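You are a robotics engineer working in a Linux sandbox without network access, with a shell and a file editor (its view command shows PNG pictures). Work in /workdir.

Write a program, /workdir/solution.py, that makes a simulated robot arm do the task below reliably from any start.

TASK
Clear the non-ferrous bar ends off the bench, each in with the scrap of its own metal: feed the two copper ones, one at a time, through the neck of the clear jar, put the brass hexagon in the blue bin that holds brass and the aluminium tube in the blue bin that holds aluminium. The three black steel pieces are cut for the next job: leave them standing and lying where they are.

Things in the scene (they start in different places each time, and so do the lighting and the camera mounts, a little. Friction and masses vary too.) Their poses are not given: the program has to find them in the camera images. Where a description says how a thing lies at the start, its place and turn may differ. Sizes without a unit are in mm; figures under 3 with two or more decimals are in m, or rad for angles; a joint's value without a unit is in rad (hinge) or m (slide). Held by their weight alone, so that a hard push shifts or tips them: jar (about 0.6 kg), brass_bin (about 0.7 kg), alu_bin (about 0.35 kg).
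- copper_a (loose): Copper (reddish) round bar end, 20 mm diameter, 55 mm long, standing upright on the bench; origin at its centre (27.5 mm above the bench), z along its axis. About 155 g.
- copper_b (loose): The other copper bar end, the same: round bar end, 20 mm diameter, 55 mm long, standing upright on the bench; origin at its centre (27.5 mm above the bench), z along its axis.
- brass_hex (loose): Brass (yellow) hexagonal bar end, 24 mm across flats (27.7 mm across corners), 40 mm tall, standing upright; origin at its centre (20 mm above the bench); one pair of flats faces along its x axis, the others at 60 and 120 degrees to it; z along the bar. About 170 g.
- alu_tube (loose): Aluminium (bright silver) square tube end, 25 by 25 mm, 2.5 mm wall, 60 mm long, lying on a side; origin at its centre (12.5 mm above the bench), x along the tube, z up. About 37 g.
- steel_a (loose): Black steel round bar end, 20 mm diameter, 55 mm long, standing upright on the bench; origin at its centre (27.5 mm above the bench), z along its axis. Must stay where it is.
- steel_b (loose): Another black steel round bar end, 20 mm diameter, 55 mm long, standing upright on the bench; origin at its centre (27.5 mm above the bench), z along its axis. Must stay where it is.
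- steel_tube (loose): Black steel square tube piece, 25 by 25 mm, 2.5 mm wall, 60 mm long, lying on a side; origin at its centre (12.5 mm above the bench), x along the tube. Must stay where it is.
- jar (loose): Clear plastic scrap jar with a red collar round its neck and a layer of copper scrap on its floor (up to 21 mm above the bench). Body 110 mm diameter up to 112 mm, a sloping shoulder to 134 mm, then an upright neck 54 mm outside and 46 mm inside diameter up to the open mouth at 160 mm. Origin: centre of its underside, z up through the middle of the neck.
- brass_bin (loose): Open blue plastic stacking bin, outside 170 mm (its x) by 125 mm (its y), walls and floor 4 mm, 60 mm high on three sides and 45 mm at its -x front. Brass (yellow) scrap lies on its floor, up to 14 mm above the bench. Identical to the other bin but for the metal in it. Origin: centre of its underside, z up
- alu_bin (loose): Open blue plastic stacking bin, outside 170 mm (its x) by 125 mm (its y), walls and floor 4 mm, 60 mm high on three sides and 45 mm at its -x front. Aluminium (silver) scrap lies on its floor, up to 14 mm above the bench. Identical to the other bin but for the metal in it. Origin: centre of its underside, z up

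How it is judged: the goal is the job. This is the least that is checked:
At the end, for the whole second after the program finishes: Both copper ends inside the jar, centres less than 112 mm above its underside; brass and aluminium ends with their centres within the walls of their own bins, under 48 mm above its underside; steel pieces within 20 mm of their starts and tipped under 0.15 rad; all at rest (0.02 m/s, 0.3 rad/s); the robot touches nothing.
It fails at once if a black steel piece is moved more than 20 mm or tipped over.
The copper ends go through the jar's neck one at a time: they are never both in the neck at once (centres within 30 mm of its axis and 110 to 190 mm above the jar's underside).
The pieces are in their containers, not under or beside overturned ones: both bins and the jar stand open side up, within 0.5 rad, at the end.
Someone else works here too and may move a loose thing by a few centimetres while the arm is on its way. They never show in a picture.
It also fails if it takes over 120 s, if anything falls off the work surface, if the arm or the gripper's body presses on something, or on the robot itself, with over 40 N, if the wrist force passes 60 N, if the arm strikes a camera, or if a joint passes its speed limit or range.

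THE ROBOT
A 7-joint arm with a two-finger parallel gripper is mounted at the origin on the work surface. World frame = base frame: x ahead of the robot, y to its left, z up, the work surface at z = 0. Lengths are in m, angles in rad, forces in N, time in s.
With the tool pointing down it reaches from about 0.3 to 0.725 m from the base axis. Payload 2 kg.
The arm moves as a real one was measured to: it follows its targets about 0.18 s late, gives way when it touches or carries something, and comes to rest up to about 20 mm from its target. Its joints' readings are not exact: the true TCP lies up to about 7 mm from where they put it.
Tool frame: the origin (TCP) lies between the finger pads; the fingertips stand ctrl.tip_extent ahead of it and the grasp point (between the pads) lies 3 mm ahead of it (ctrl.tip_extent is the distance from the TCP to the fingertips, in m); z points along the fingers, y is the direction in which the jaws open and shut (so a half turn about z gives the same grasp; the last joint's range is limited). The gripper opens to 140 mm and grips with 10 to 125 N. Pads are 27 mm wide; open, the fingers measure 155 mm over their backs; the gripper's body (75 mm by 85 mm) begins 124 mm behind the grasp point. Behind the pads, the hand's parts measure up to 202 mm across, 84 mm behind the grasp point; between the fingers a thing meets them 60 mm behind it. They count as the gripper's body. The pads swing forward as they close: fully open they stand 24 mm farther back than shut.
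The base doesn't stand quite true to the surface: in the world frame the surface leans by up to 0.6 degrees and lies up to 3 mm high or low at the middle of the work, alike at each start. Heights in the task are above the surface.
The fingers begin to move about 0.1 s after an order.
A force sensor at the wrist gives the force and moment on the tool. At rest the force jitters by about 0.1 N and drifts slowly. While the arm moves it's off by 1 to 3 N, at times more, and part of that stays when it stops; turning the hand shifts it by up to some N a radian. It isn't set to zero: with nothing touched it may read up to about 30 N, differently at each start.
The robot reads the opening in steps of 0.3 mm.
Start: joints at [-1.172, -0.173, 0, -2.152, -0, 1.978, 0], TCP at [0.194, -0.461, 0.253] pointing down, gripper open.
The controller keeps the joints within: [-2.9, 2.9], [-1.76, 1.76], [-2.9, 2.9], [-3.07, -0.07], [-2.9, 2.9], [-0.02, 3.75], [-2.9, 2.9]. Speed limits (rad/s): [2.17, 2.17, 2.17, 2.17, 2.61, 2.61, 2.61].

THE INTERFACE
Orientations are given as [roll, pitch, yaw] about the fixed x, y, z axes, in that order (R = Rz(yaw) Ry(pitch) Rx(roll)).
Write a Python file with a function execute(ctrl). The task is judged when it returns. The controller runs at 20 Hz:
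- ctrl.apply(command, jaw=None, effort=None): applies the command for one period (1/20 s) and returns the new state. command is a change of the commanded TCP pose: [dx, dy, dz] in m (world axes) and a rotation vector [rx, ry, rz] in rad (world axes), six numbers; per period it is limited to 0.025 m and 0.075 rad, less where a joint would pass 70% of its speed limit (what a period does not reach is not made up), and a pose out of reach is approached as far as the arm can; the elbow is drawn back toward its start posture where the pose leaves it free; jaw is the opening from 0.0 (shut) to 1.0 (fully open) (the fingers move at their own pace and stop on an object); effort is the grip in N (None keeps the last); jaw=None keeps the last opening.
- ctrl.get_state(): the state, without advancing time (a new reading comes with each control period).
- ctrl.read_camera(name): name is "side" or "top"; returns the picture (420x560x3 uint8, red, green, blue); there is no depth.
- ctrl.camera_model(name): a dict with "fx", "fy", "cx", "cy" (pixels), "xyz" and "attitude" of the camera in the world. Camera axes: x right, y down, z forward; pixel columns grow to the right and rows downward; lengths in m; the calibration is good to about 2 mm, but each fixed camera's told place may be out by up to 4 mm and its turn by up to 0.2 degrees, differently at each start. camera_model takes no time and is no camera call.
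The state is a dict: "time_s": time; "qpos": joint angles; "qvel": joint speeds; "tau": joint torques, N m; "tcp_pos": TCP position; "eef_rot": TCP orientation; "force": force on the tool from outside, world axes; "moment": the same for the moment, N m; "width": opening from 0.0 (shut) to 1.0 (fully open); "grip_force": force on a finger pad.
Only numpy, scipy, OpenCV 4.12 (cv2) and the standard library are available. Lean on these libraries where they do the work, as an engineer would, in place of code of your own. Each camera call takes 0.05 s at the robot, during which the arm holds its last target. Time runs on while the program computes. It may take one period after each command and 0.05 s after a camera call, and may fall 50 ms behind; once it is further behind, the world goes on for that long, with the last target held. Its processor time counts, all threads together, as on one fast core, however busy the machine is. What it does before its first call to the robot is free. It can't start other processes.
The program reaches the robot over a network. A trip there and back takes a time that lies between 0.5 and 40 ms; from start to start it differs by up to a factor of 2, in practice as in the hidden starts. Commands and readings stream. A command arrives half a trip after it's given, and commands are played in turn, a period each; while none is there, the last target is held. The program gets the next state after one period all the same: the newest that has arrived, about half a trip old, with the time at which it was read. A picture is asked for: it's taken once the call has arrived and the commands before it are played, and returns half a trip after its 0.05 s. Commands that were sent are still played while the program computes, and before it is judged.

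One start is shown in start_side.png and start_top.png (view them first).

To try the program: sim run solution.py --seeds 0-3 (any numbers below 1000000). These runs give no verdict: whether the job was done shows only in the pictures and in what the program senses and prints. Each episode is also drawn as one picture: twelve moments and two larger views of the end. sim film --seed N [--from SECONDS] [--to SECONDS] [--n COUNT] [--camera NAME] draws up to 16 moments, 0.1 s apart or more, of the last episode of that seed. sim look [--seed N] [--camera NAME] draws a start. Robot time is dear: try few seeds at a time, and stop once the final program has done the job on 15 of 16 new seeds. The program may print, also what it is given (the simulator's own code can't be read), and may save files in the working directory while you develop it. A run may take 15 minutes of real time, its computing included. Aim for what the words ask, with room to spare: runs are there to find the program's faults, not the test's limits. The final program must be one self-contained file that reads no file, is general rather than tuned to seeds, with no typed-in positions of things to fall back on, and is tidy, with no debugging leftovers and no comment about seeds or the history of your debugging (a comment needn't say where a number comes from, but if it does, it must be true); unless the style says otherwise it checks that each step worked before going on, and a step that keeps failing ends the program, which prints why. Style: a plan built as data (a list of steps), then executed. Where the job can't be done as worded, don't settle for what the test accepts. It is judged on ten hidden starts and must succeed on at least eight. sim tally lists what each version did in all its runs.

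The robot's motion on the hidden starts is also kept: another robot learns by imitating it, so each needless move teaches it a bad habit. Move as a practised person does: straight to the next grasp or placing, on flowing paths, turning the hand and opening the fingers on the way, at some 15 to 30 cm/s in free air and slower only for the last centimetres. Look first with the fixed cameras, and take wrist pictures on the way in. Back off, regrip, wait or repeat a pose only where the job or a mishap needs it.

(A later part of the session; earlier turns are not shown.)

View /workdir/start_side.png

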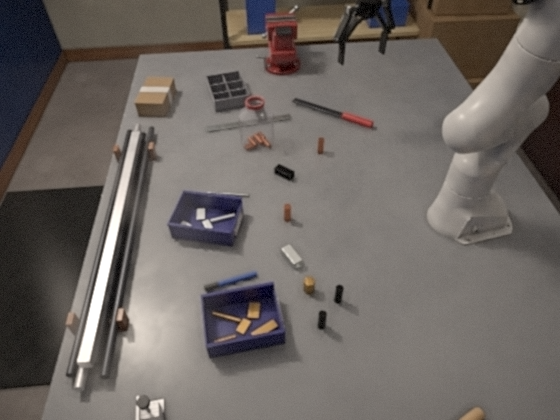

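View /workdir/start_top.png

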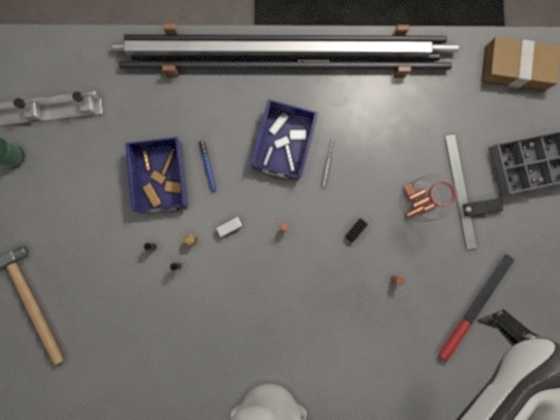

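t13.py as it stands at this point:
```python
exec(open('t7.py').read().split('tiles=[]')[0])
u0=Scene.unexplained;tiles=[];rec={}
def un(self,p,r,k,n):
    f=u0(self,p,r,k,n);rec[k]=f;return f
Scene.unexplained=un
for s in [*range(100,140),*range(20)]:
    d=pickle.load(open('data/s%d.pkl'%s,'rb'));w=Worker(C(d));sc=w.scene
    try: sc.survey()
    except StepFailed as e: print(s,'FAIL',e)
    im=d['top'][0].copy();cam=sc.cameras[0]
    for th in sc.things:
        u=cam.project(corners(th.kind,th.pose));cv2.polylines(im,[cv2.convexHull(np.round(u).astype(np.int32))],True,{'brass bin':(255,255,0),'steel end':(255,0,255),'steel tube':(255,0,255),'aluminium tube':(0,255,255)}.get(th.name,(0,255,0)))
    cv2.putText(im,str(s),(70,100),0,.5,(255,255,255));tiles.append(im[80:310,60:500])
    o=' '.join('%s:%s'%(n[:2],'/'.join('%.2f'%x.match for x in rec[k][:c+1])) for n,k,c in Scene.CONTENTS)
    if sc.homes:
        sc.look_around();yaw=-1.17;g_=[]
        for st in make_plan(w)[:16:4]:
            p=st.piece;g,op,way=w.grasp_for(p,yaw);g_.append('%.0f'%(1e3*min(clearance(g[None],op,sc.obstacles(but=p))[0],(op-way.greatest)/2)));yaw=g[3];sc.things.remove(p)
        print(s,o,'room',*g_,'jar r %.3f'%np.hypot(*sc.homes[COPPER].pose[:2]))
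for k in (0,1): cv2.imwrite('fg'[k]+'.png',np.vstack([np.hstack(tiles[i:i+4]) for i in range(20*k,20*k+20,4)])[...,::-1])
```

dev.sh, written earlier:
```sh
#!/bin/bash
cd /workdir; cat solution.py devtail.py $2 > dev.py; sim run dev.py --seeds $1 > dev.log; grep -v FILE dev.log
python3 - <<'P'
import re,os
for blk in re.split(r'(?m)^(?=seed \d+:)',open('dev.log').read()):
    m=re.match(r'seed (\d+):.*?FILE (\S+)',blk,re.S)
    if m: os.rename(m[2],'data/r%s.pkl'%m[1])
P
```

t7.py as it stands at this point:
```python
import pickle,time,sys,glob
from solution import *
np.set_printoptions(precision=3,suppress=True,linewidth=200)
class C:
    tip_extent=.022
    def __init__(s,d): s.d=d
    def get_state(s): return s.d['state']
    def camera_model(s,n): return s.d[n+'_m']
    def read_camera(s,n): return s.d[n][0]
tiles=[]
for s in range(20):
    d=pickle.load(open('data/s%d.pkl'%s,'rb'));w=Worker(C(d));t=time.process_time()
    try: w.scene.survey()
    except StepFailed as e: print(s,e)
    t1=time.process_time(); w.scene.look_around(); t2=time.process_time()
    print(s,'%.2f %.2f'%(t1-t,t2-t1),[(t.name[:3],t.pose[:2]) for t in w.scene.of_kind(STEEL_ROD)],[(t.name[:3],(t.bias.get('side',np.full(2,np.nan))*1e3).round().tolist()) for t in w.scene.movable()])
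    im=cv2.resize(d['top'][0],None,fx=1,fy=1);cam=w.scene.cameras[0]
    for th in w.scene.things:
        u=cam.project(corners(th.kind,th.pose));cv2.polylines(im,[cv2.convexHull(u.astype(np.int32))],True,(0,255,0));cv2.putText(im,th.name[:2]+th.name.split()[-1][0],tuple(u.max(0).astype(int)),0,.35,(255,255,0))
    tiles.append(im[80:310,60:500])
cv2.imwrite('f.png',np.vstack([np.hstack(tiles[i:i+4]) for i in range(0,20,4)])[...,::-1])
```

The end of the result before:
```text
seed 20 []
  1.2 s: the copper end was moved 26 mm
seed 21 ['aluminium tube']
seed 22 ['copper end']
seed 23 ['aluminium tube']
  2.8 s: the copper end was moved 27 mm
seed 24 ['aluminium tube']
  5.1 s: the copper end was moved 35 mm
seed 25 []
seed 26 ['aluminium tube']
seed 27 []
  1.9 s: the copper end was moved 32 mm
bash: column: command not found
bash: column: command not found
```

```bash
cd /workdir; python3 t13.py | cut -c1-40 | paste - - - -; python3 t7.py | grep -o "\[('[ab][lr][ua]', [^)]*), ([^)]*)" | paste - -; sed -i 's/_SNAP=True/_SNAP=False/' devtail.py; ./dev.sh 101,110,128
```

```text
100 bi:0.98/0.82 ja:0.85 co:0.99/0.99 br	101 bi:0.94/0.86 ja:0.86 co:0.99/0.99 br	102 bi:0.96/0.92 ja:0.67 co:0.98/0.98 br	103 bi:0.98/0.98 ja:0.78 co:0.99/0.98 br
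104 bi:0.95/0.90 ja:0.80 co:0.99/0.98 br	105 bi:0.90/0.78 ja:0.80 co:0.99/0.98 br	106 bi:0.99/0.98 ja:0.74 co:0.99/0.95 br	107 bi:0.98/0.97 ja:0.78 co:0.99/0.99 br
108 bi:0.97/0.88 ja:0.83 co:0.99/0.98 br	109 bi:0.97/0.77 ja:0.73 co:0.99/0.98 br	110 bi:0.96/0.94 ja:0.85 co:0.99/0.98 br	111 bi:0.98/0.89 ja:0.81 co:0.98/0.98 br
112 bi:0.99/0.98 ja:0.85 co:0.99/0.99 br	113 bi:0.99/0.97 ja:0.69 co:0.99/0.99 br	114 bi:0.94/0.91 ja:0.67 co:0.99/0.99 br	115 bi:0.98/0.86 ja:0.77 co:0.99/0.98 br
116 bi:0.97/0.86 ja:0.80 co:0.98/0.98 br	117 bi:0.98/0.95 ja:0.66 co:0.99/0.99 br	118 bi:0.95/0.82 ja:0.89 co:0.99/0.98 br	119 bi:0.98/0.89 ja:0.88 co:0.99/0.98 br
120 bi:0.99/0.94 ja:0.78 co:0.99/0.99 br	121 bi:0.98/0.92 ja:0.75 co:0.99/0.98 br	122 bi:0.99/0.94 ja:0.78 co:0.99/0.98 br	123 bi:0.99/0.94 ja:0.86 co:0.99/0.98 br
124 bi:0.98/0.91 ja:0.89 co:0.99/0.99 br	125 bi:0.97/0.95 ja:0.85 co:0.98/0.98 br	126 bi:0.98/0.93 ja:0.79 co:0.98/0.98 br	127 bi:0.99/0.93 ja:0.85 co:0.98/0.98 br
128 bi:0.98/0.97 ja:0.84 co:0.99/0.99 br	129 bi:0.98/0.82 ja:0.73 co:0.99/0.98 br	130 bi:0.98/0.83 ja:0.78 co:0.99/0.99 br	131 bi:0.98/0.96 ja:0.67 co:0.99/0.99 br
132 bi:0.97/0.92 ja:0.81 co:0.99/0.98 br	133 bi:0.94/0.71 ja:0.70 co:0.99/0.98 br	134 bi:0.94/0.91 ja:0.80 co:0.99/0.99 br	135 bi:0.98/0.90 ja:0.82 co:0.99/0.98 br
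136 bi:0.99/0.90 ja:0.86 co:0.99/0.99 br	137 bi:0.98/0.91 ja:0.72 co:0.99/0.98 br	138 bi:0.98/0.92 ja:0.75 co:0.98/0.98 br	139 bi:0.98/0.75 ja:0.86 co:0.99/0.98 br
0 bi:0.93/0.81 ja:0.85 co:0.99/0.99 br:0	1 bi:0.97/0.87 ja:0.87 co:0.99/0.98 br:0	2 bi:0.98/0.84 ja:0.87 co:0.99/0.99 br:0	3 bi:0.97/0.81 ja:0.72 co:0.99/0.99 br:0
4 bi:0.97/0.88 ja:0.85 co:0.98/0.98 br:0	5 bi:0.96/0.90 ja:0.94 co:0.99/0.98 br:0	6 bi:0.98/0.94 ja:0.83 co:0.99/0.99 br:0	7 bi:0.96/0.77 ja:0.89 co:0.99/0.99 br:0
8 bi:0.98/0.95 ja:0.69 co:0.99/0.99 br:0	9 bi:0.97/0.97 ja:0.84 co:0.99/0.98 br:0	10 bi:0.96/0.85 ja:0.86 co:0.99/0.99 br:	11 bi:0.99/0.98 ja:0.70 co:0.99/0.98 br:
12 bi:0.98/0.97 ja:0.61 co:0.99/0.99 br:	13 bi:0.88/0.82 ja:0.78 co:0.99/0.99 br:	14 bi:0.98/0.97 ja:0.80 co:0.99/0.99 br:	15 bi:0.93/0.84 ja:0.76 co:0.99/0.98 br:
16 bi:0.92/0.82 ja:0.86 co:0.99/0.98 br:	17 bi:0.99/0.95 ja:0.84 co:0.99/0.98 br:	18 bi:0.98/0.97 ja:0.75 co:0.99/0.99 br:	19 bi:0.96/0.91 ja:0.72 co:0.99/0.98 br:
[('alu', [-0.0, 4.0]), ('bra', [-4.0, 1.0])	[('alu', [-0.0, -8.0]), ('bra', [-1.0, -2.0])
[('alu', [-1.0, -9.0]), ('bra', [-4.0, 1.0])	[('bra', [-1.0, 1.0]), ('alu', [-2.0, 1.0])
[('alu', [-5.0, -9.0]), ('bra', [-3.0, -3.0])	[('bra', [2.0, 12.0]), ('alu', [-0.0, -2.0])
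[('bra', [3.0, -8.0]), ('alu', [0.0, -5.0])	[('alu', [-2.0, 2.0]), ('bra', [-0.0, -3.0])
[('bra', [1.0, -1.0]), ('alu', [-1.0, -9.0])	[('alu', [-1.0, 7.0]), ('bra', [-5.0, -7.0])
[('alu', [1.0, 1.0]), ('bra', [-2.0, -0.0])	[('bra', [-2.0, -5.0]), ('alu', [0.0, 0.0])
[('alu', [1.0, -2.0]), ('bra', [-2.0, -6.0])	[('bra', [-2.0, -3.0]), ('alu', [-2.0, 2.0])
[('bra', [0.0, -1.0]), ('alu', [-1.0, -8.0])	[('bra', [1.0, -9.0]), ('alu', [-4.0, -4.0])
[('alu', [-2.0, -7.0]), ('bra', [-1.0, -3.0])	[('alu', [-2.0, -6.0]), ('bra', [-1.0, 1.0])
[('bra', [-1.0, -10.0]), ('alu', [-1.0, -0.0])	[('alu', [-0.0, -6.0]), ('bra', [0.0, -3.0])
seed 101: ran (25.69 s, 0.47 s of it while the program computed)
  peaks (forces smoothed over 0.04 s; joint_speed as a share of its limit): {'wrist_N': 5.95, 'joint_speed': 0.49}
  printed:
      [3.4 grip aluminium tube w=23.7]
      [8.6 grip copper end w=18.2]
      [14.2 grip copper end w=18.2]
      [20.9 grip brass hexagon w=25.7]
     24.3 s: done
seed 110: ran (25.07 s, 0.55 s of it while the program computed)
  peaks (forces smoothed over 0.04 s; joint_speed as a share of its limit): {'wrist_N': 5.31, 'joint_speed': 0.48}
  printed:
      [2.9 grip copper end w=18.2]
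      [9.4 grip copper end w=18.2]
      [15.5 grip brass hexagon w=25.4]
      [20.1 grip aluminium tube w=23.7]
     23.6 s: done
seed 128: ran (25.17 s, 0.58 s of it while the program computed)
  peaks (forces smoothed over 0.04 s; joint_speed as a share of its limit): {'wrist_N': 4.05, 'joint_speed': 0.53}
  printed:
      [2.8 grip copper end w=18.2]
      [8.5 grip copper end w=18.2]
      [13.7 grip brass hexagon w=25.4]
      [19.2 grip aluminium tube w=23.7]
     23.7 s: done
seed 101 drawn, picture: /workdir/pics/film_104_101.png
seed 110 drawn, picture: /workdir/pics/film_104_110.png
seed 128 drawn, picture: /workdir/pics/film_104_128.png
3 run
```

```bash
cd /workdir; cat > t14.py <<'E'
exec(open('t7.py').read().split('tiles=[]')[0])
c0=Picture.compute
D=[pickle.load(open('data/s%d.pkl'%s,'rb')) for s in [*range(100,140),*range(20)]]
for k,g_,o,n in ((2,8,.4,21),(4,8,.4,21),(4,6,.4,21),(4,5,.3,19),(4,6,.5,17)):
    def c(s,name):
        if name!='blue': return c0(s,name)
        return cv2.morphologyEx(np.clip(g_*(s.b-s.g-k*np.maximum(s.g-s.r,0))-o,0,1),cv2.MORPH_CLOSE,np.ones((n,n),np.uint8))
    Picture.compute=c;M=[];B=[]
    for d in D:
        P=Picture(Camera('top',d['top_m']),d['top'][0]);f=search(P,BIN,np.array([.48,0]),(.3,.54),4)
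        S=Picture(Camera('side',d['side_m']),d['side'][0])
        M+=[x.match for x in f[:2]]+[0]*(2-len(f[:2]));b=[fit(S,BIN,x.pose).pose[:2]-x.pose[:2] for x in f[:2]]
        if len(b)==2:B.append(b[0]-b[1])
    print(k,g_,o,n,np.sort(M)[:6],np.mean(M),np.sqrt(np.mean(np.square(B),0))*1e3)
E
python3 t14.py; cat solution.py
```

```text
2 8 0.4 21 [0.713 0.751 0.766 0.772 0.781 0.809] 0.9319630139588125 [2.063 7.726]
4 8 0.4 21 [0.815 0.816 0.817 0.822 0.823 0.826] 0.9424257713177471 [2.049 7.517]
4 6 0.4 21 [0.796 0.826 0.84  0.844 0.854 0.858] 0.9401022131793494 [2.059 8.528]
4 5 0.3 19 [0.736 0.787 0.82  0.824 0.826 0.838] 0.9309024886811579 [2.05  7.776]
4 6 0.5 17 [0.578 0.694 0.698 0.741 0.755 0.794] 0.9120853763737309 [2.198 7.908]
"""Clear the non-ferrous bar ends off the bench, each in with the scrap of its own metal.

The two fixed cameras locate everything by fitting the known shapes to colour channels.
The job is then written down as a list of steps, and executed with a check on each step.
Goals are watched on the way in, since someone else may move them.
"""
import itertools
from collections import Counter
from dataclasses import dataclass, field
from typing import Callable

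import cv2
import numpy as np
from scipy.optimize import least_squares
from scipy.spatial.transform import Rotation
from scipy.special import ndtr

cv2.setNumThreads(1)

PERIOD = 0.05
CRUISE_SPEED = 0.26
ENTRY_SPEED = 0.08       # over the last centimetres
ACCELERATION = 0.7
BRAKING = 0.4
SHIFT_SPEED = 0.15       # sideways, after a goal that was moved
TURN_SPEED = 1.0
WRIST_RANGE = 2.3        # how far the last joint is turned, either way
EASY_REACH = 0.70        # a piece is put down no farther out than this in a bin
GRIP_FORCE = 25.0
CONTACT_FORCE = 7.0
FULL_OPENING = 0.140
CLEARANCE = 0.020        # kept over things in passing
CROSSING_HEIGHT = 0.10   # least height of the fingertips, or of their load, between two places
SLACKS = (0.018, 0.014, 0.010)   # between each pad and the piece on the way down, as room allows
LOOK_INTERVAL = 0.3
MOVED = 0.007            # a thing seen this far from where it was has been moved
TRIES = 3
TIME_LIMIT = 100.0       # no new try after this

JAR_MOUTH = 0.160
BIN_SCRAP = 0.014


class StepFailed(Exception):
    """A step did not work; the message says why."""


# ---------------------------------------------------------------- geometry

def regular(n, radius):
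    angles = np.arange(n) * 2 * np.pi / n
    return radius * np.c_[np.cos(angles), np.sin(angles)]


def rectangle(length, width):
    return np.array([[1, 1], [-1, 1], [-1, -1], [1, -1]]) * [length / 2, width / 2]


def turn(yaw):
    return np.array([[np.cos(yaw), -np.sin(yaw)], [np.sin(yaw), np.cos(yaw)]])


def wrap(angle, period):
    return (angle + period / 2) % period - period / 2


def distance(a, b):
    return np.hypot(a[0] - b[0], a[1] - b[1])


def bearing(xy):
    return np.arctan2(xy[1], xy[0])


def bench_z(xy):
    """Height of the bench as the arm reads it; the base doesn't stand quite true."""
    return 0.0056 + 0.0118 * (xy[0] - 0.5) - 0.002 * xy[1]


def reading_error(xy):
    """How far the hand lies from where the joints put it: the part that is alike at each start."""
    return np.array([-0.0038 - 0.008 * xy[1], 0.0, 0.0])


def in_work_area(xy, margin):
    """The part of the bench in front of the robot that the hand can reach."""
    return 0.30 < np.hypot(*xy) < 0.725 + margin and xy[0] > 0.2 and abs(xy[1]) < 0.48 + margin


# ---------------------------------------------------------------- the things

@dataclass(frozen=True)
class Grip:
    """A way to take a piece."""
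    least: float             # width between the pads
    greatest: float
    turn: float = 0.0        # of the hand against the piece
    along: float = 0.0       # from its middle, along its x axis
    penalty: float = 0.0     # room for the fingers that is given up before this way is chosen


@dataclass(frozen=True, eq=False)
class Kind:
    """An upright prism, and how it is seen and gripped."""
    outline: np.ndarray
    top: float
    channel: str = ""        # the picture channel in which it stands out
    contrast: float = 0.0    # least contrast with the bench in that channel
    match: float = 0.0       # least quality of a fit that is believed
    symmetry: float = 0.0    # turn after which it looks the same; 0 if it looks round
    bottom: float = 0.0
    bore: float = 0.0        # inside radius of a ring
    grips: tuple = ()
    grip_height: float = 0.0  # of the fingertips above its underside


COPPER = Kind(regular(12, 0.0102), 0.055, "copper", 0.10, 0.78, grips=(Grip(0.020, 0.020),), grip_height=0.035)
# The hexagon looks round at the cameras' resolution; the pads turn it onto its flats, or hold it by two edges.
BRASS = Kind(regular(12, 0.0129), 0.040, "brass", 0.08, 0.78, grips=(Grip(0.024, 0.028),), grip_height=0.016)
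ALU = Kind(rectangle(0.060, 0.025), 0.025, "bright", 0.12, 0.63, np.pi, grip_height=0.007,
           grips=(Grip(0.025, 0.025), Grip(0.025, 0.025, along=0.012, penalty=0.005),
                  Grip(0.025, 0.025, along=-0.012, penalty=0.005), Grip(0.060, 0.060, np.pi / 2, penalty=0.009)))
STEEL_ROD = Kind(regular(12, 0.0102), 0.055, "dark", 0.10, 0.5)
STEEL_TUBE = Kind(rectangle(0.060, 0.025), 0.025, "dark", 0.10, 0.6, np.pi)
BIN = Kind(rectangle(0.170, 0.125), 0.060, "blue", 0.40, 0.55, np.pi)
COLLAR = Kind(regular(16, 0.029), JAR_MOUTH, "red", 0.10, 0.45, bottom=0.144, bore=0.027)
JAR_BODY = Kind(regular(24, 0.055), 0.125)
JAR_SCRAP = Kind(regular(12, 0.053), 0.021)
FINGERS = Kind(rectangle(0.027, 0.034), 0.065)   # shut on a copper end
BIN_FLOOR = Kind(rectangle(0.12, 0.08), BIN_SCRAP)


@dataclass(eq=False)
class Thing:
    name: str
    kind: Kind
    pose: np.ndarray                           # x, y, yaw
    bias: dict = field(default_factory=dict)   # how far from that each camera places it


def corners(kind, pose, lift=0.0):
    """The lower, then the upper corners of a prism standing at a pose."""
    xy = kind.outline @ turn(pose[2]).T + pose[:2]
    floor = bench_z(pose) + lift
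    return np.vstack([np.c_[xy, np.full(len(xy), floor + z)] for z in (kind.bottom, kind.top)])


def rim_points(things):
    """Points along the upper edges of things: all that a hand coming from above can meet."""
    points = [np.zeros((0, 3))]
    for thing in things:
        for kind in (COLLAR, JAR_BODY) if thing.kind is COLLAR else (thing.kind,):
            rim = corners(kind, thing.pose)[len(kind.outline):]
            for a, b in zip(rim, np.roll(rim, 1, axis=0)):
                points.append(np.linspace(a, b, int(distance(a, b) / 0.010) + 1, endpoint=False))
    return np.vstack(points)


# ---------------------------------------------------------------- the robot's shape

LINKS = [(0, 0.333, 0), (0, 0, -1), (0, 0.316, 1), (0.0825, 0, 1), (-0.0825, 0.384, -1), (0, 0, 1), (0.088, 0, 1)]


def joint_frames(qpos):
    """The joints' origins and axes, from modified Denavit-Hartenberg parameters (a, d, alpha in quarter turns)."""
    position, rotation, origins, axes = np.zeros(3), np.eye(3), [], []
    for (a, d, alpha), angle in zip(LINKS, qpos):
        position = position + a * rotation[:, 0]
        rotation = rotation @ Rotation.from_euler("XZ", [alpha * np.pi / 2, angle]).as_matrix()
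        position = position + d * rotation[:, 2]
        origins.append(position)
        axes.append(rotation[:, 2])
    return np.array(origins), np.array(axes)


def hand_boxes(opening):
    """Pads, linkage and body: half size in x, span in y, span in height above the shut fingertips."""
    half = opening / 2
    back = 0.024 * (opening / FULL_OPENING) ** 2.3
    return [(0.0135, half, half + 0.008, back, back + 0.065),
            (0.0190, half, half + 0.030, back + 0.055, 0.125),
            (0.0190, 0.0, max(half + 0.032, 0.065), 0.110, 0.160),
            (0.0400, 0.0, 0.045, 0.143, 0.230)]


def clearance(poses, opening, obstacles, held=None, hang=0.0):
    """Gap between the hand (with what it holds) and obstacle points, for each pose (x, y, z, yaw)."""
    offset = obstacles[None] - poses[:, None, :3]
    cos, sin = np.cos(poses[:, 3:]), np.sin(poses[:, 3:])
    along = np.abs(cos * offset[..., 0] + sin * offset[..., 1])
    across = np.abs(cos * offset[..., 1] - sin * offset[..., 0])
    boxes = [(x, y, low) for x, _, y, low, _ in hand_boxes(opening)]
    if held:
        radius = np.hypot(*held.kind.outline[0])
        boxes.append((radius, radius, -hang))
    squares = [np.maximum(along - x, 0) ** 2 + np.maximum(across - y, 0) ** 2 + np.maximum(low - offset[..., 2], 0) ** 2
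               for x, y, low in boxes]
    return np.sqrt(np.min(squares, axis=(0, 2), initial=1.0))


# ---------------------------------------------------------------- vision

class Camera:
    def __init__(self, name, model):
        self.name = name
        self.focal = np.array([model["fx"], model["fy"]])
        self.centre = np.array([model["cx"], model["cy"]])
        self.xyz = np.array(model["xyz"], float)
        self.rot = Rotation.from_euler("xyz", model["attitude"]).as_matrix()

    def project(self, points):
        local = (np.asarray(points) - self.xyz) @ self.rot
        return local[..., :2] / np.maximum(local[..., 2:], 0.05) * self.focal + self.centre

    def hide(self, free, points):
        """Clear the pixels of a mask that lie behind the convex hull of some world points."""
        hull = cv2.convexHull(np.round(self.project(points)).astype(np.int32))
        cv2.fillConvexPoly(free, hull, 0)
        cv2.polylines(free, [hull], True, 0, 2)

    def hide_link(self, free, a, b, radius):
        depth = max(min((a - self.xyz) @ self.rot[:, 2], (b - self.xyz) @ self.rot[:, 2]), 0.1)
        ends = [tuple(int(c) for c in self.project(p)) for p in (a, b)]
        cv2.line(free, *ends, 0, int(2 * radius / depth * self.focal[0]))

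    def sample(self, image, points):
        u, v = np.clip(np.round(self.project(points)), 0, np.array(image.shape[1::-1]) - 1).astype(int).T
        return image[v, u]


class Picture:
    """One picture, balanced so that the bench is grey, with a channel for each material."""
    BENCH = np.mgrid[0.25:0.7:0.02, -0.45:0.45:0.02, 0:1].reshape(3, -1).T

    def __init__(self, camera, rgb):
        self.camera = camera
        grey = np.median(camera.sample(rgb, self.BENCH), axis=0)
        self.r, self.g, self.b = (plane * np.float32(1 / level) for plane, level in zip(cv2.split(rgb), grey))
        self.free = np.ones(rgb.shape[:2], np.uint8)   # 0 where a pixel is to be left out
        self.channels = {}

    def channel(self, name):
        if name not in self.channels:
            self.channels[name] = self.compute(name)
        return self.channels[name]

    def compute(self, name):
        r, g, b = self.r, self.g, self.b
        if name == "copper":
            return np.maximum((r - g) - 2 * np.maximum((g - b) - (r - g), 0), 0)
        if name == "brass":
            return np.maximum((g - b) - 0.45 * np.abs(r - g), 0)
        if name == "red":
            return np.maximum((r - g) - 2 * np.maximum(g - b, 0), 0)
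        if name == "blue":
            blue = np.clip(8 * (b - g - 2 * np.maximum(g - r, 0)) - 0.4, 0, 1)
            return cv2.morphologyEx(blue, cv2.MORPH_CLOSE, np.ones((21, 21), np.uint8))   # fills in the scrap
        if name == "bright":
            return np.clip(self.channel("shade") - 1, -0.08, 0.4)
        if name == "dark":
            return np.clip(0.7 - self.channel("shade"), 0, 0.5)
        # "shade": brightness as a share of that of the bench nearby
        grey = (r + g + b) / 3
        coarse = grey[::4, ::4]
        bench = np.where(((b - g)[::4, ::4] > 0.1) | (coarse < 0.45), 1, coarse)
        bench = cv2.medianBlur(np.clip(100 * bench, 1, 255).astype(np.uint8), 11)
        return 100 * grey / cv2.resize(bench.astype(np.float32), grey.shape[::-1])


def soft_mask(points, pixels, blur):
    """How far each pixel is covered by the blurred convex hull of some image points."""
    hull = points[cv2.convexHull(points.astype(np.float32), returnPoints=False)[:, 0]]
    edges = np.roll(hull, -1, axis=0) - hull
    normals = edges[:, ::-1] * [1, -1] / (np.hypot(*edges.T)[:, None] + 1e-9)
    return ndtr(((normals * hull).sum(1)[:, None] - normals @ pixels.T).min(0) / blur)


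def render(camera, kind, pose, pixels, lift=0.0):
    """Soft masks of the parts of a thing that may differ in shade, the main part first."""
    blur = 0.9 if kind.channel in ("bright", "dark") else 1.4
    points, n = corners(kind, pose, lift), len(kind.outline)
    image = camera.project(points)
    whole = soft_mask(image, pixels, blur)
    if kind is BIN or lift:
        return [whole]
    if kind.bore:
        points[:, :2] = pose[:2] + (points[:, :2] - pose[:2]) * kind.bore / kind.outline[0, 0]
        image = camera.project(points)
        return [whole - np.minimum(soft_mask(image[:n], pixels, blur), soft_mask(image[n:], pixels, blur))]
    top = soft_mask(image[n:], pixels, blur)
    return [top, np.maximum(whole - top, 0)]


@dataclass
class Sighting:
    pose: np.ndarray
    seen: float            # share of the thing that nothing hides
    match: float = 0.0     # share of the variance round it that its model explains
    contrast: float = 0.0
    good: bool = False

    def is_sure(self, kind):
        return self.good and self.match > kind.match + 0.1 and self.seen > (0.85 if kind is ALU else 0.5)


def fit(picture, kind, pose, lift=0.0):
    """Refine a pose until the rendered thing best explains the picture round it."""
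    camera, channel = picture.camera, picture.channel(kind.channel)
    image = camera.project(corners(kind, pose, lift))
    (left, top), (right, bottom) = (image.min(0) - 4).astype(int), (image.max(0) + 6).astype(int)
    stride = 3 if kind is BIN else 1
    v, u = np.mgrid[top:bottom:stride, left:right:stride].reshape(2, -1)
    pixels = np.c_[u, v].astype(float)
    free = (u >= 0) & (v >= 0) & (u < channel.shape[1]) & (v < channel.shape[0])
    free[free] = picture.free[v[free], u[free]] > 0

    def share_seen(at):
        cover = sum(render(camera, kind, at, pixels, lift))
        return cover[free].sum() / (cover.sum() + 1e-9)

    if share_seen(pose) < 0.15:
        return Sighting(pose, 0.0)
    values = channel[v[free], u[free]]
    unit = np.diag([0.001, 0.001, 0.03])[:3 if kind.symmetry else 2]

    def explain(change):
        basis = np.column_stack([*render(camera, kind, pose + change @ unit, pixels[free], lift), np.ones(len(values))])
        shades = np.linalg.solve(basis.T @ basis + 0.01 * np.eye(basis.shape[1]), basis.T @ values)
        return basis @ shades - values, max(shades[0], np.average(shades[:-1], weights=basis[:, :-1].sum(0) + 1e-9))

    change = least_squares(lambda c: explain(c - 1)[0], np.ones(len(unit)), bounds=(-20, 20),
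                           diff_step=0.05, x_scale=3.0, xtol=0.02, ftol=1e-4, max_nfev=12).x - 1
    residual, contrast = explain(change)
    pose, match = pose + change @ unit, 1 - residual.var() / (values.var() + 1e-9)
    good = match > kind.match and contrast > kind.contrast
    if kind in (ALU, STEEL_TUBE):
        good = good and not goes_on(picture, kind, pose, contrast)
    return Sighting(pose, share_seen(pose), match, contrast, good)

< truncated lines 345-663 >
...elf.history)]
            self.offset += self.CORRECTION_GAIN * (self.reading(self.command[5]) - expected - self.offset)

    def hold(self):
        self.follow(self.target, correct=False)

    def is_at(self, goal, tolerance=0.005):
        return distance(self.pose, goal) < tolerance and abs(self.pose[2] - goal[2]) < tolerance

    def yield_to_contact(self):
        """Take the command back to where the hand has been stopped."""
        stopped_at = self.pose + [0, 0, 0.002, 0]
        for _ in range(2):
            self.follow(stopped_at, correct=False)

    def lift(self, height):
        start = self.target
        for share in np.linspace(0, 1, 15):
            self.follow(start + [0, 0, height * share ** 2 * (3 - 2 * share), 0])
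        for _ in range(3):
            self.follow(self.target)


class Path:
    """Up from a start, across, and straight down to a goal, with round corners, clear of the obstacles."""
    CORNER = 0.08

    def __init__(self, start, goal, rise, drop, floor, gap):
        """rise and drop: straight stretches at the ends. floor: least height to cross at. gap(poses): clearance."""
        self.start, self.goal = start, goal
        above_start, above_goal = start[:3] + [0, 0, rise], goal[:3] + [0, 0, drop]
        extra = np.arange(0, 0.2, 0.025)
        heights = itertools.product(max(above_start[2] + (0.025 if rise else 0), floor) + extra,
                                    max(above_goal[2] + 0.04, floor) + extra)
        options = []
        for first, last in sorted(heights, key=lambda h: sum(h) + 0.2 * abs(h[0] - h[1])):
            arch, along = self.arch(above_start, first, last, above_goal)
            gaps = gap(arch[:, :4])
            wanted = np.minimum(gaps[0] + 0.15 * along, gaps[-1] + 0.15 * (along[-1] - along))
            shortfall = np.max(np.minimum(wanted, CLEARANCE) - gaps)
            options.append((shortfall + 0.02 * along[-1], arch))
            if shortfall < 0.001:
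                break
        arch = min(options, key=lambda option: option[0])[1]
        self.set_timing(np.vstack([np.append(start, 0), arch, np.append(goal, 1)]), drop)

    def arch(self, start, first_height, last_height, goal):
        """The curved part of the path as poses, each with the share of the turn made; and the way along it."""
        first, last = np.append(start[:2], first_height), np.append(goal[:2], last_height)
        lead = (last - first) * min(0.5, 0.14 / (np.linalg.norm(last - first) + 1e-9))
        t = np.linspace(0, 1, 20)[:, None]

        def corner(a, b, c):
            return (1 - t) ** 2 * a + 2 * t * (1 - t) * b + t ** 2 * c

        up, down = ([0, 0, min(self.CORNER, high[2] - low[2])] for high, low in ((first, start), (last, goal)))
        points = np.vstack([corner(first - up, first, first + lead), np.linspace(first + lead, last - lead, 20)[1:-1],
                            corner(last - lead, last, last - down)])
        along = np.r_[0, np.cumsum(np.linalg.norm(np.diff(points, axis=0), axis=1))]
        share = np.clip(along / (0.92 * along[-1] + 1e-9), 0, 1)
        share = share ** 2 * (3 - 2 * share)
        return np.c_[points, self.start[3] + share * (self.goal[3] - self.start[3]), share], along

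    def set_timing(self, poses, drop):
        along = np.r_[0, np.cumsum(np.linalg.norm(np.diff(poses[:, :3], axis=0), axis=1) + 1e-9)]
        s, ds = np.linspace(0, along[-1], max(int(along[-1] / 0.003), 8), retstep=True)
        self.samples = np.column_stack([np.interp(s, along, column) for column in poses.T])
        slope = np.gradient(cv2.blur(self.samples, (1, 5), borderType=cv2.BORDER_REPLICATE), ds, axis=0)
        bend = np.linalg.norm(np.gradient(slope[:, :2], ds, axis=0), axis=1)
        speed = np.minimum(np.sqrt(ACCELERATION / (bend + 1e-6)), TURN_SPEED / (np.abs(slope[:, 3]) + 1e-6))
        speed = np.minimum(speed, CRUISE_SPEED)
        if drop:
            speed[s > s[-1] - min(drop, 0.035)] = ENTRY_SPEED
        speed[[0, -1]] = 0
        ahead = s - s[:, None]
        speed = np.sqrt(np.min(speed ** 2 + 2 * np.maximum(BRAKING * ahead, -ACCELERATION * ahead), axis=1))
        self.times = np.r_[0, np.cumsum(2 * ds / (speed[1:] + speed[:-1]))]
        self.duration = self.times[-1]
        self.entry_time = np.interp(s[-1] - drop, s, self.times)

    def at(self, time):
        """The pose at a time, and the share of a shift of the goal that applies there."""
        sample = np.array([np.interp(time, self.times, column) for column in self.samples.T])
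        return sample[:4], sample[4]


# ---------------------------------------------------------------- the steps

class Worker:
    """The steps of the job. Each raises StepFailed unless it finds that it has worked."""

    def __init__(self, ctrl):
        self.arm = Arm(ctrl)
        self.scene = Scene(self.arm)
        self.rise = 0.0                  # how far the hand has to go straight up from where it is
        self.way = None                  # how the present piece is gripped
        self.aim_off = np.zeros(2)       # correction to the place of release

    def move(self, aim, drop, watched=None):
        """Go to the goal that aim(yaw) gives, along with a jaw opening, and straight down for the last `drop`.

        The watched thing and its neighbours are looked at on the way in, and the goal follows if they are moved.
        """
        arm, scene = self.arm, self.scene
        goal, opening = aim(arm.target[3])
        span = arm.opening if scene.held else opening
        obstacles = scene.obstacles()
        path = Path(arm.target, goal, self.rise, drop, CROSSING_HEIGHT + scene.hang,
                    lambda poses: clearance(poses, span, obstacles, scene.held, scene.hang))
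        self.rise = 0.01
        shift, clock, next_look = np.zeros(4), 0.0, path.entry_time - 1.4
        last_time, deadline, free_force = arm.time, arm.time + path.duration + 3.0, arm.state["force"]
        while clock < path.duration or not arm.is_at(goal):
            # Take up a shift of the goal, slowing down if need be to be lined up before the last stretch.
            left = goal - path.goal - shift
            needed = max(np.linalg.norm(left[:3]) / SHIFT_SPEED, abs(left[3]) / TURN_SPEED)
            shift += left * min(0.5, PERIOD / (needed + 1e-9))
            pace = np.clip((path.entry_time - clock - 0.1) / (needed + 0.1), 0, 1) if needed > 0.03 else 1
            clock += pace * arm.kept_up ** 2 * np.clip(arm.time - last_time, PERIOD, 2.5 * PERIOD)
            last_time = arm.time

            camera = scene.best_camera(watched) if watched and next_look <= clock < path.entry_time + 0.1 else None
            pose, share = path.at(clock + (PERIOD / 2 if camera else 0))   # a picture holds the target a period
            if share > 0.05:
                arm.jaw = opening
            arm.follow(pose + share * shift)
            if camera:
                next_look = clock + LOOK_INTERVAL
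                if scene.look(camera, [thing for thing in scene.movable() if distance(thing.pose, goal) < 0.16]):
                    goal, opening = aim(goal[3])
                    if clock > path.entry_time and distance(goal, path.goal + shift) > MOVED:
                        raise StepFailed(f"the {watched.name} was moved at the last moment")

            if scene.held and not self.holds():
                raise StepFailed("the piece slipped out")
            entering = clock > path.entry_time
            if np.linalg.norm(arm.state["force"] - free_force) > CONTACT_FORCE * (1 if entering else 2):
                arm.yield_to_contact()
                if arm.is_at(goal, 0.008):
                    return
                raise StepFailed("touched something on the way")
            if not entering:
                free_force = 0.8 * free_force + 0.2 * arm.state["force"]
            if arm.time > deadline:
                raise StepFailed("the arm did not get there")

    def holds(self):
        return self.way.least - 0.006 < self.arm.opening < self.way.greatest + 0.004   # the pads give a little

    def grasp_for(self, piece, from_yaw):
        """The pose, jaw opening and way of gripping with room for the fingers and the least turn of the hand."""
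        kind, obstacles, options = piece.kind, self.scene.obstacles(but=piece), []
        for way, slack in itertools.product(kind.grips, SLACKS):
            xy = piece.pose[:2] + way.along * turn(piece.pose[2])[:, 0]
            if kind.symmetry:
                yaws = piece.pose[2] + way.turn + kind.symmetry * np.arange(-3, 4)
            else:
                yaws = from_yaw + 0.1 * np.arange(-32, 33)
            yaws = yaws[np.abs(bearing(xy) - yaws) < WRIST_RANGE]
            poses = np.c_[np.tile([*xy, bench_z(xy) + kind.grip_height], (len(yaws), 1)), yaws]
            opening = way.greatest + 2 * slack
            gaps = clearance(poses, opening, obstacles)
            room = np.minimum(gaps, slack) + 0.3 * np.minimum(gaps, 0.03)
            scores = room - way.penalty - 0.003 * np.abs(yaws - from_yaw)
            options.append((scores.max(), poses[scores.argmax()], opening, way))
        return max(options, key=lambda option: option[0])[1:]

    def reach(self, piece):
        def aim(yaw):
            pose, opening, self.way = self.grasp_for(piece, yaw)
            return pose, opening

        self.move(aim, piece.kind.top + 0.015 - piece.kind.grip_height, piece)

    def grip(self, piece):
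        arm, scene = self.arm, self.scene
        arm.jaw = 0.0
        arm.hold()
        scene.things.remove(piece)
        scene.held, scene.hang = piece, piece.kind.grip_height
        scene.look_around()
        deadline, before = arm.time + 1.0, np.inf
        while arm.time < deadline and (before - arm.opening > 0.001 or arm.state["grip_force"] < GRIP_FORCE / 2):
            before = arm.opening
            arm.hold()
        if not self.holds():
            raise StepFailed(f"the jaws closed to {1000 * arm.opening:.0f} mm")
        scene.hang, self.aim_off = arm.pose[2] - bench_z(arm.pose), np.zeros(2)

    def carry(self, piece):
        """To the middle of the piece's container: its lower half into the jar's neck, or down to a bin's scrap."""
        home, hang = self.scene.homes[piece.kind], self.scene.hang
        if home.kind is COLLAR:
            tips, drop = JAR_MOUTH + 0.006, hang + 0.009
        else:
            tips, drop = BIN_SCRAP + 0.002 + hang, 0.02

        def aim(yaw):
            xy = home.pose[:2] + self.aim_off
            if home.kind is BIN:
                xy *= min(1, EASY_REACH / np.hypot(*xy))
            yaw = np.clip(yaw, bearing(xy) - WRIST_RANGE, bearing(xy) + WRIST_RANGE)
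            return np.array([*xy, bench_z(xy) + tips, yaw]), 0.0

        self.move(aim, drop, home)

    def release(self, piece):
        arm, scene = self.arm, self.scene
        arm.jaw = min(self.way.greatest + 2 * SLACKS[0], 0.080)   # no wider than suits the inside of a bin
        arm.hold()
        scene.look_around()
        deadline = arm.time + 1.0
        while arm.opening < self.way.greatest + 0.008:
            if arm.time > deadline:
                raise StepFailed("the jaws did not open")
            arm.hold()
        scene.held, scene.hang = None, 0.0
        self.rise = 0.002 if piece.kind is COPPER else 0.025

    def withdraw(self, _):
        self.arm.lift(0.10)
        if self.arm.pose[2] < bench_z(self.arm.pose) + BIN.top + CLEARANCE:
            raise StepFailed("the hand is not clear of the container")

    def inspect(self, _):
        self.scene.look_around()
        if self.scene.strays((COPPER, BRASS, ALU)):
            raise StepFailed("a non-ferrous piece is still on the bench")

    def recover(self, piece):
        """Get ready to try again after a mishap, and return the action to take up."""
        arm, scene = self.arm, self.scene
        if scene.held and self.holds():
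            touched_at = arm.pose[2]
            arm.lift(0.09)
            moved = scene.look_around()
            if piece.kind is COPPER and not moved and touched_at > JAR_MOUTH:
                self.aim_off = -scene.held_offset()
            self.rise = 0.0
            return self.carry

        if scene.held:
            arm.jaw = self.way.greatest + 2 * SLACKS[-1]
            scene.held, scene.hang = None, 0.0
            scene.things.append(piece)
            for _ in range(5):
                arm.hold()
        arm.lift(0.05)
        # Draw back toward the base, out of the top camera's way.
        lookout = np.array([*(turn(bearing(arm.pose) - 0.3) @ [0.31, 0]), 0.20, arm.target[3]])
        lookout[3] = np.clip(lookout[3], bearing(lookout) - WRIST_RANGE, bearing(lookout) + WRIST_RANGE)
        self.rise = 0.01
        self.move(lambda _: (lookout, arm.jaw), 0.0)
        self.rise = 0.0
        scene.things.remove(piece)
        scene.look_around()
        poses = scene.strays([piece.kind])
        if not poses:
            raise StepFailed(f"the {piece.name} is not to be seen on the bench, or it has fallen over")
        piece.pose = min(poses, key=lambda pose: distance(pose, piece.pose))
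        scene.things.append(piece)
        return self.reach


# ---------------------------------------------------------------- the plan

@dataclass
class Step:
    action: Callable
    piece: Thing = None

    def __str__(self):
        return f"{self.action.__name__} {self.piece.name if self.piece else ''}".strip()


def make_plan(worker):
    """The steps, in the order with the least travel. Copper isn't last, so it has time to stop rolling."""
    scene = worker.scene

    def travel(order):
        stops = [worker.arm.pose] + [thing.pose for piece in order for thing in (piece, scene.homes[piece.kind])]
        return sum(map(distance, stops, stops[1:]))

    orders = [order for order in itertools.permutations(scene.of_kind(COPPER, BRASS, ALU)) if order[-1].kind is not COPPER]
    plan = [Step(action, piece) for piece in min(orders, key=travel)
            for action in (worker.reach, worker.grip, worker.carry, worker.release)]
    return plan + [Step(worker.withdraw), Step(worker.inspect)]


def run_plan(worker, plan):
    failures, index = Counter(), 0
    while index < len(plan):
        step = plan[index]
        try:
            step.action(step.piece)
            index += 1
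        except StepFailed as failure:
            print(f"{worker.arm.time:5.1f} s: '{step}' failed: {failure}")
            failures[index] += 1
            if step.piece is None or failures[index] >= TRIES or worker.arm.time > TIME_LIMIT:
                raise StepFailed(f"gave up on '{step}': {failure}") from None
            index = plan.index(Step(worker.recover(step.piece), step.piece))


def execute(ctrl):
    worker = Worker(ctrl)
    try:
        worker.scene.survey()
        run_plan(worker, make_plan(worker))
        print(f"{worker.arm.time:5.1f} s: done")
    except StepFailed as failure:
        print(f"{worker.arm.time:5.1f} s: stopped: {failure}")
```

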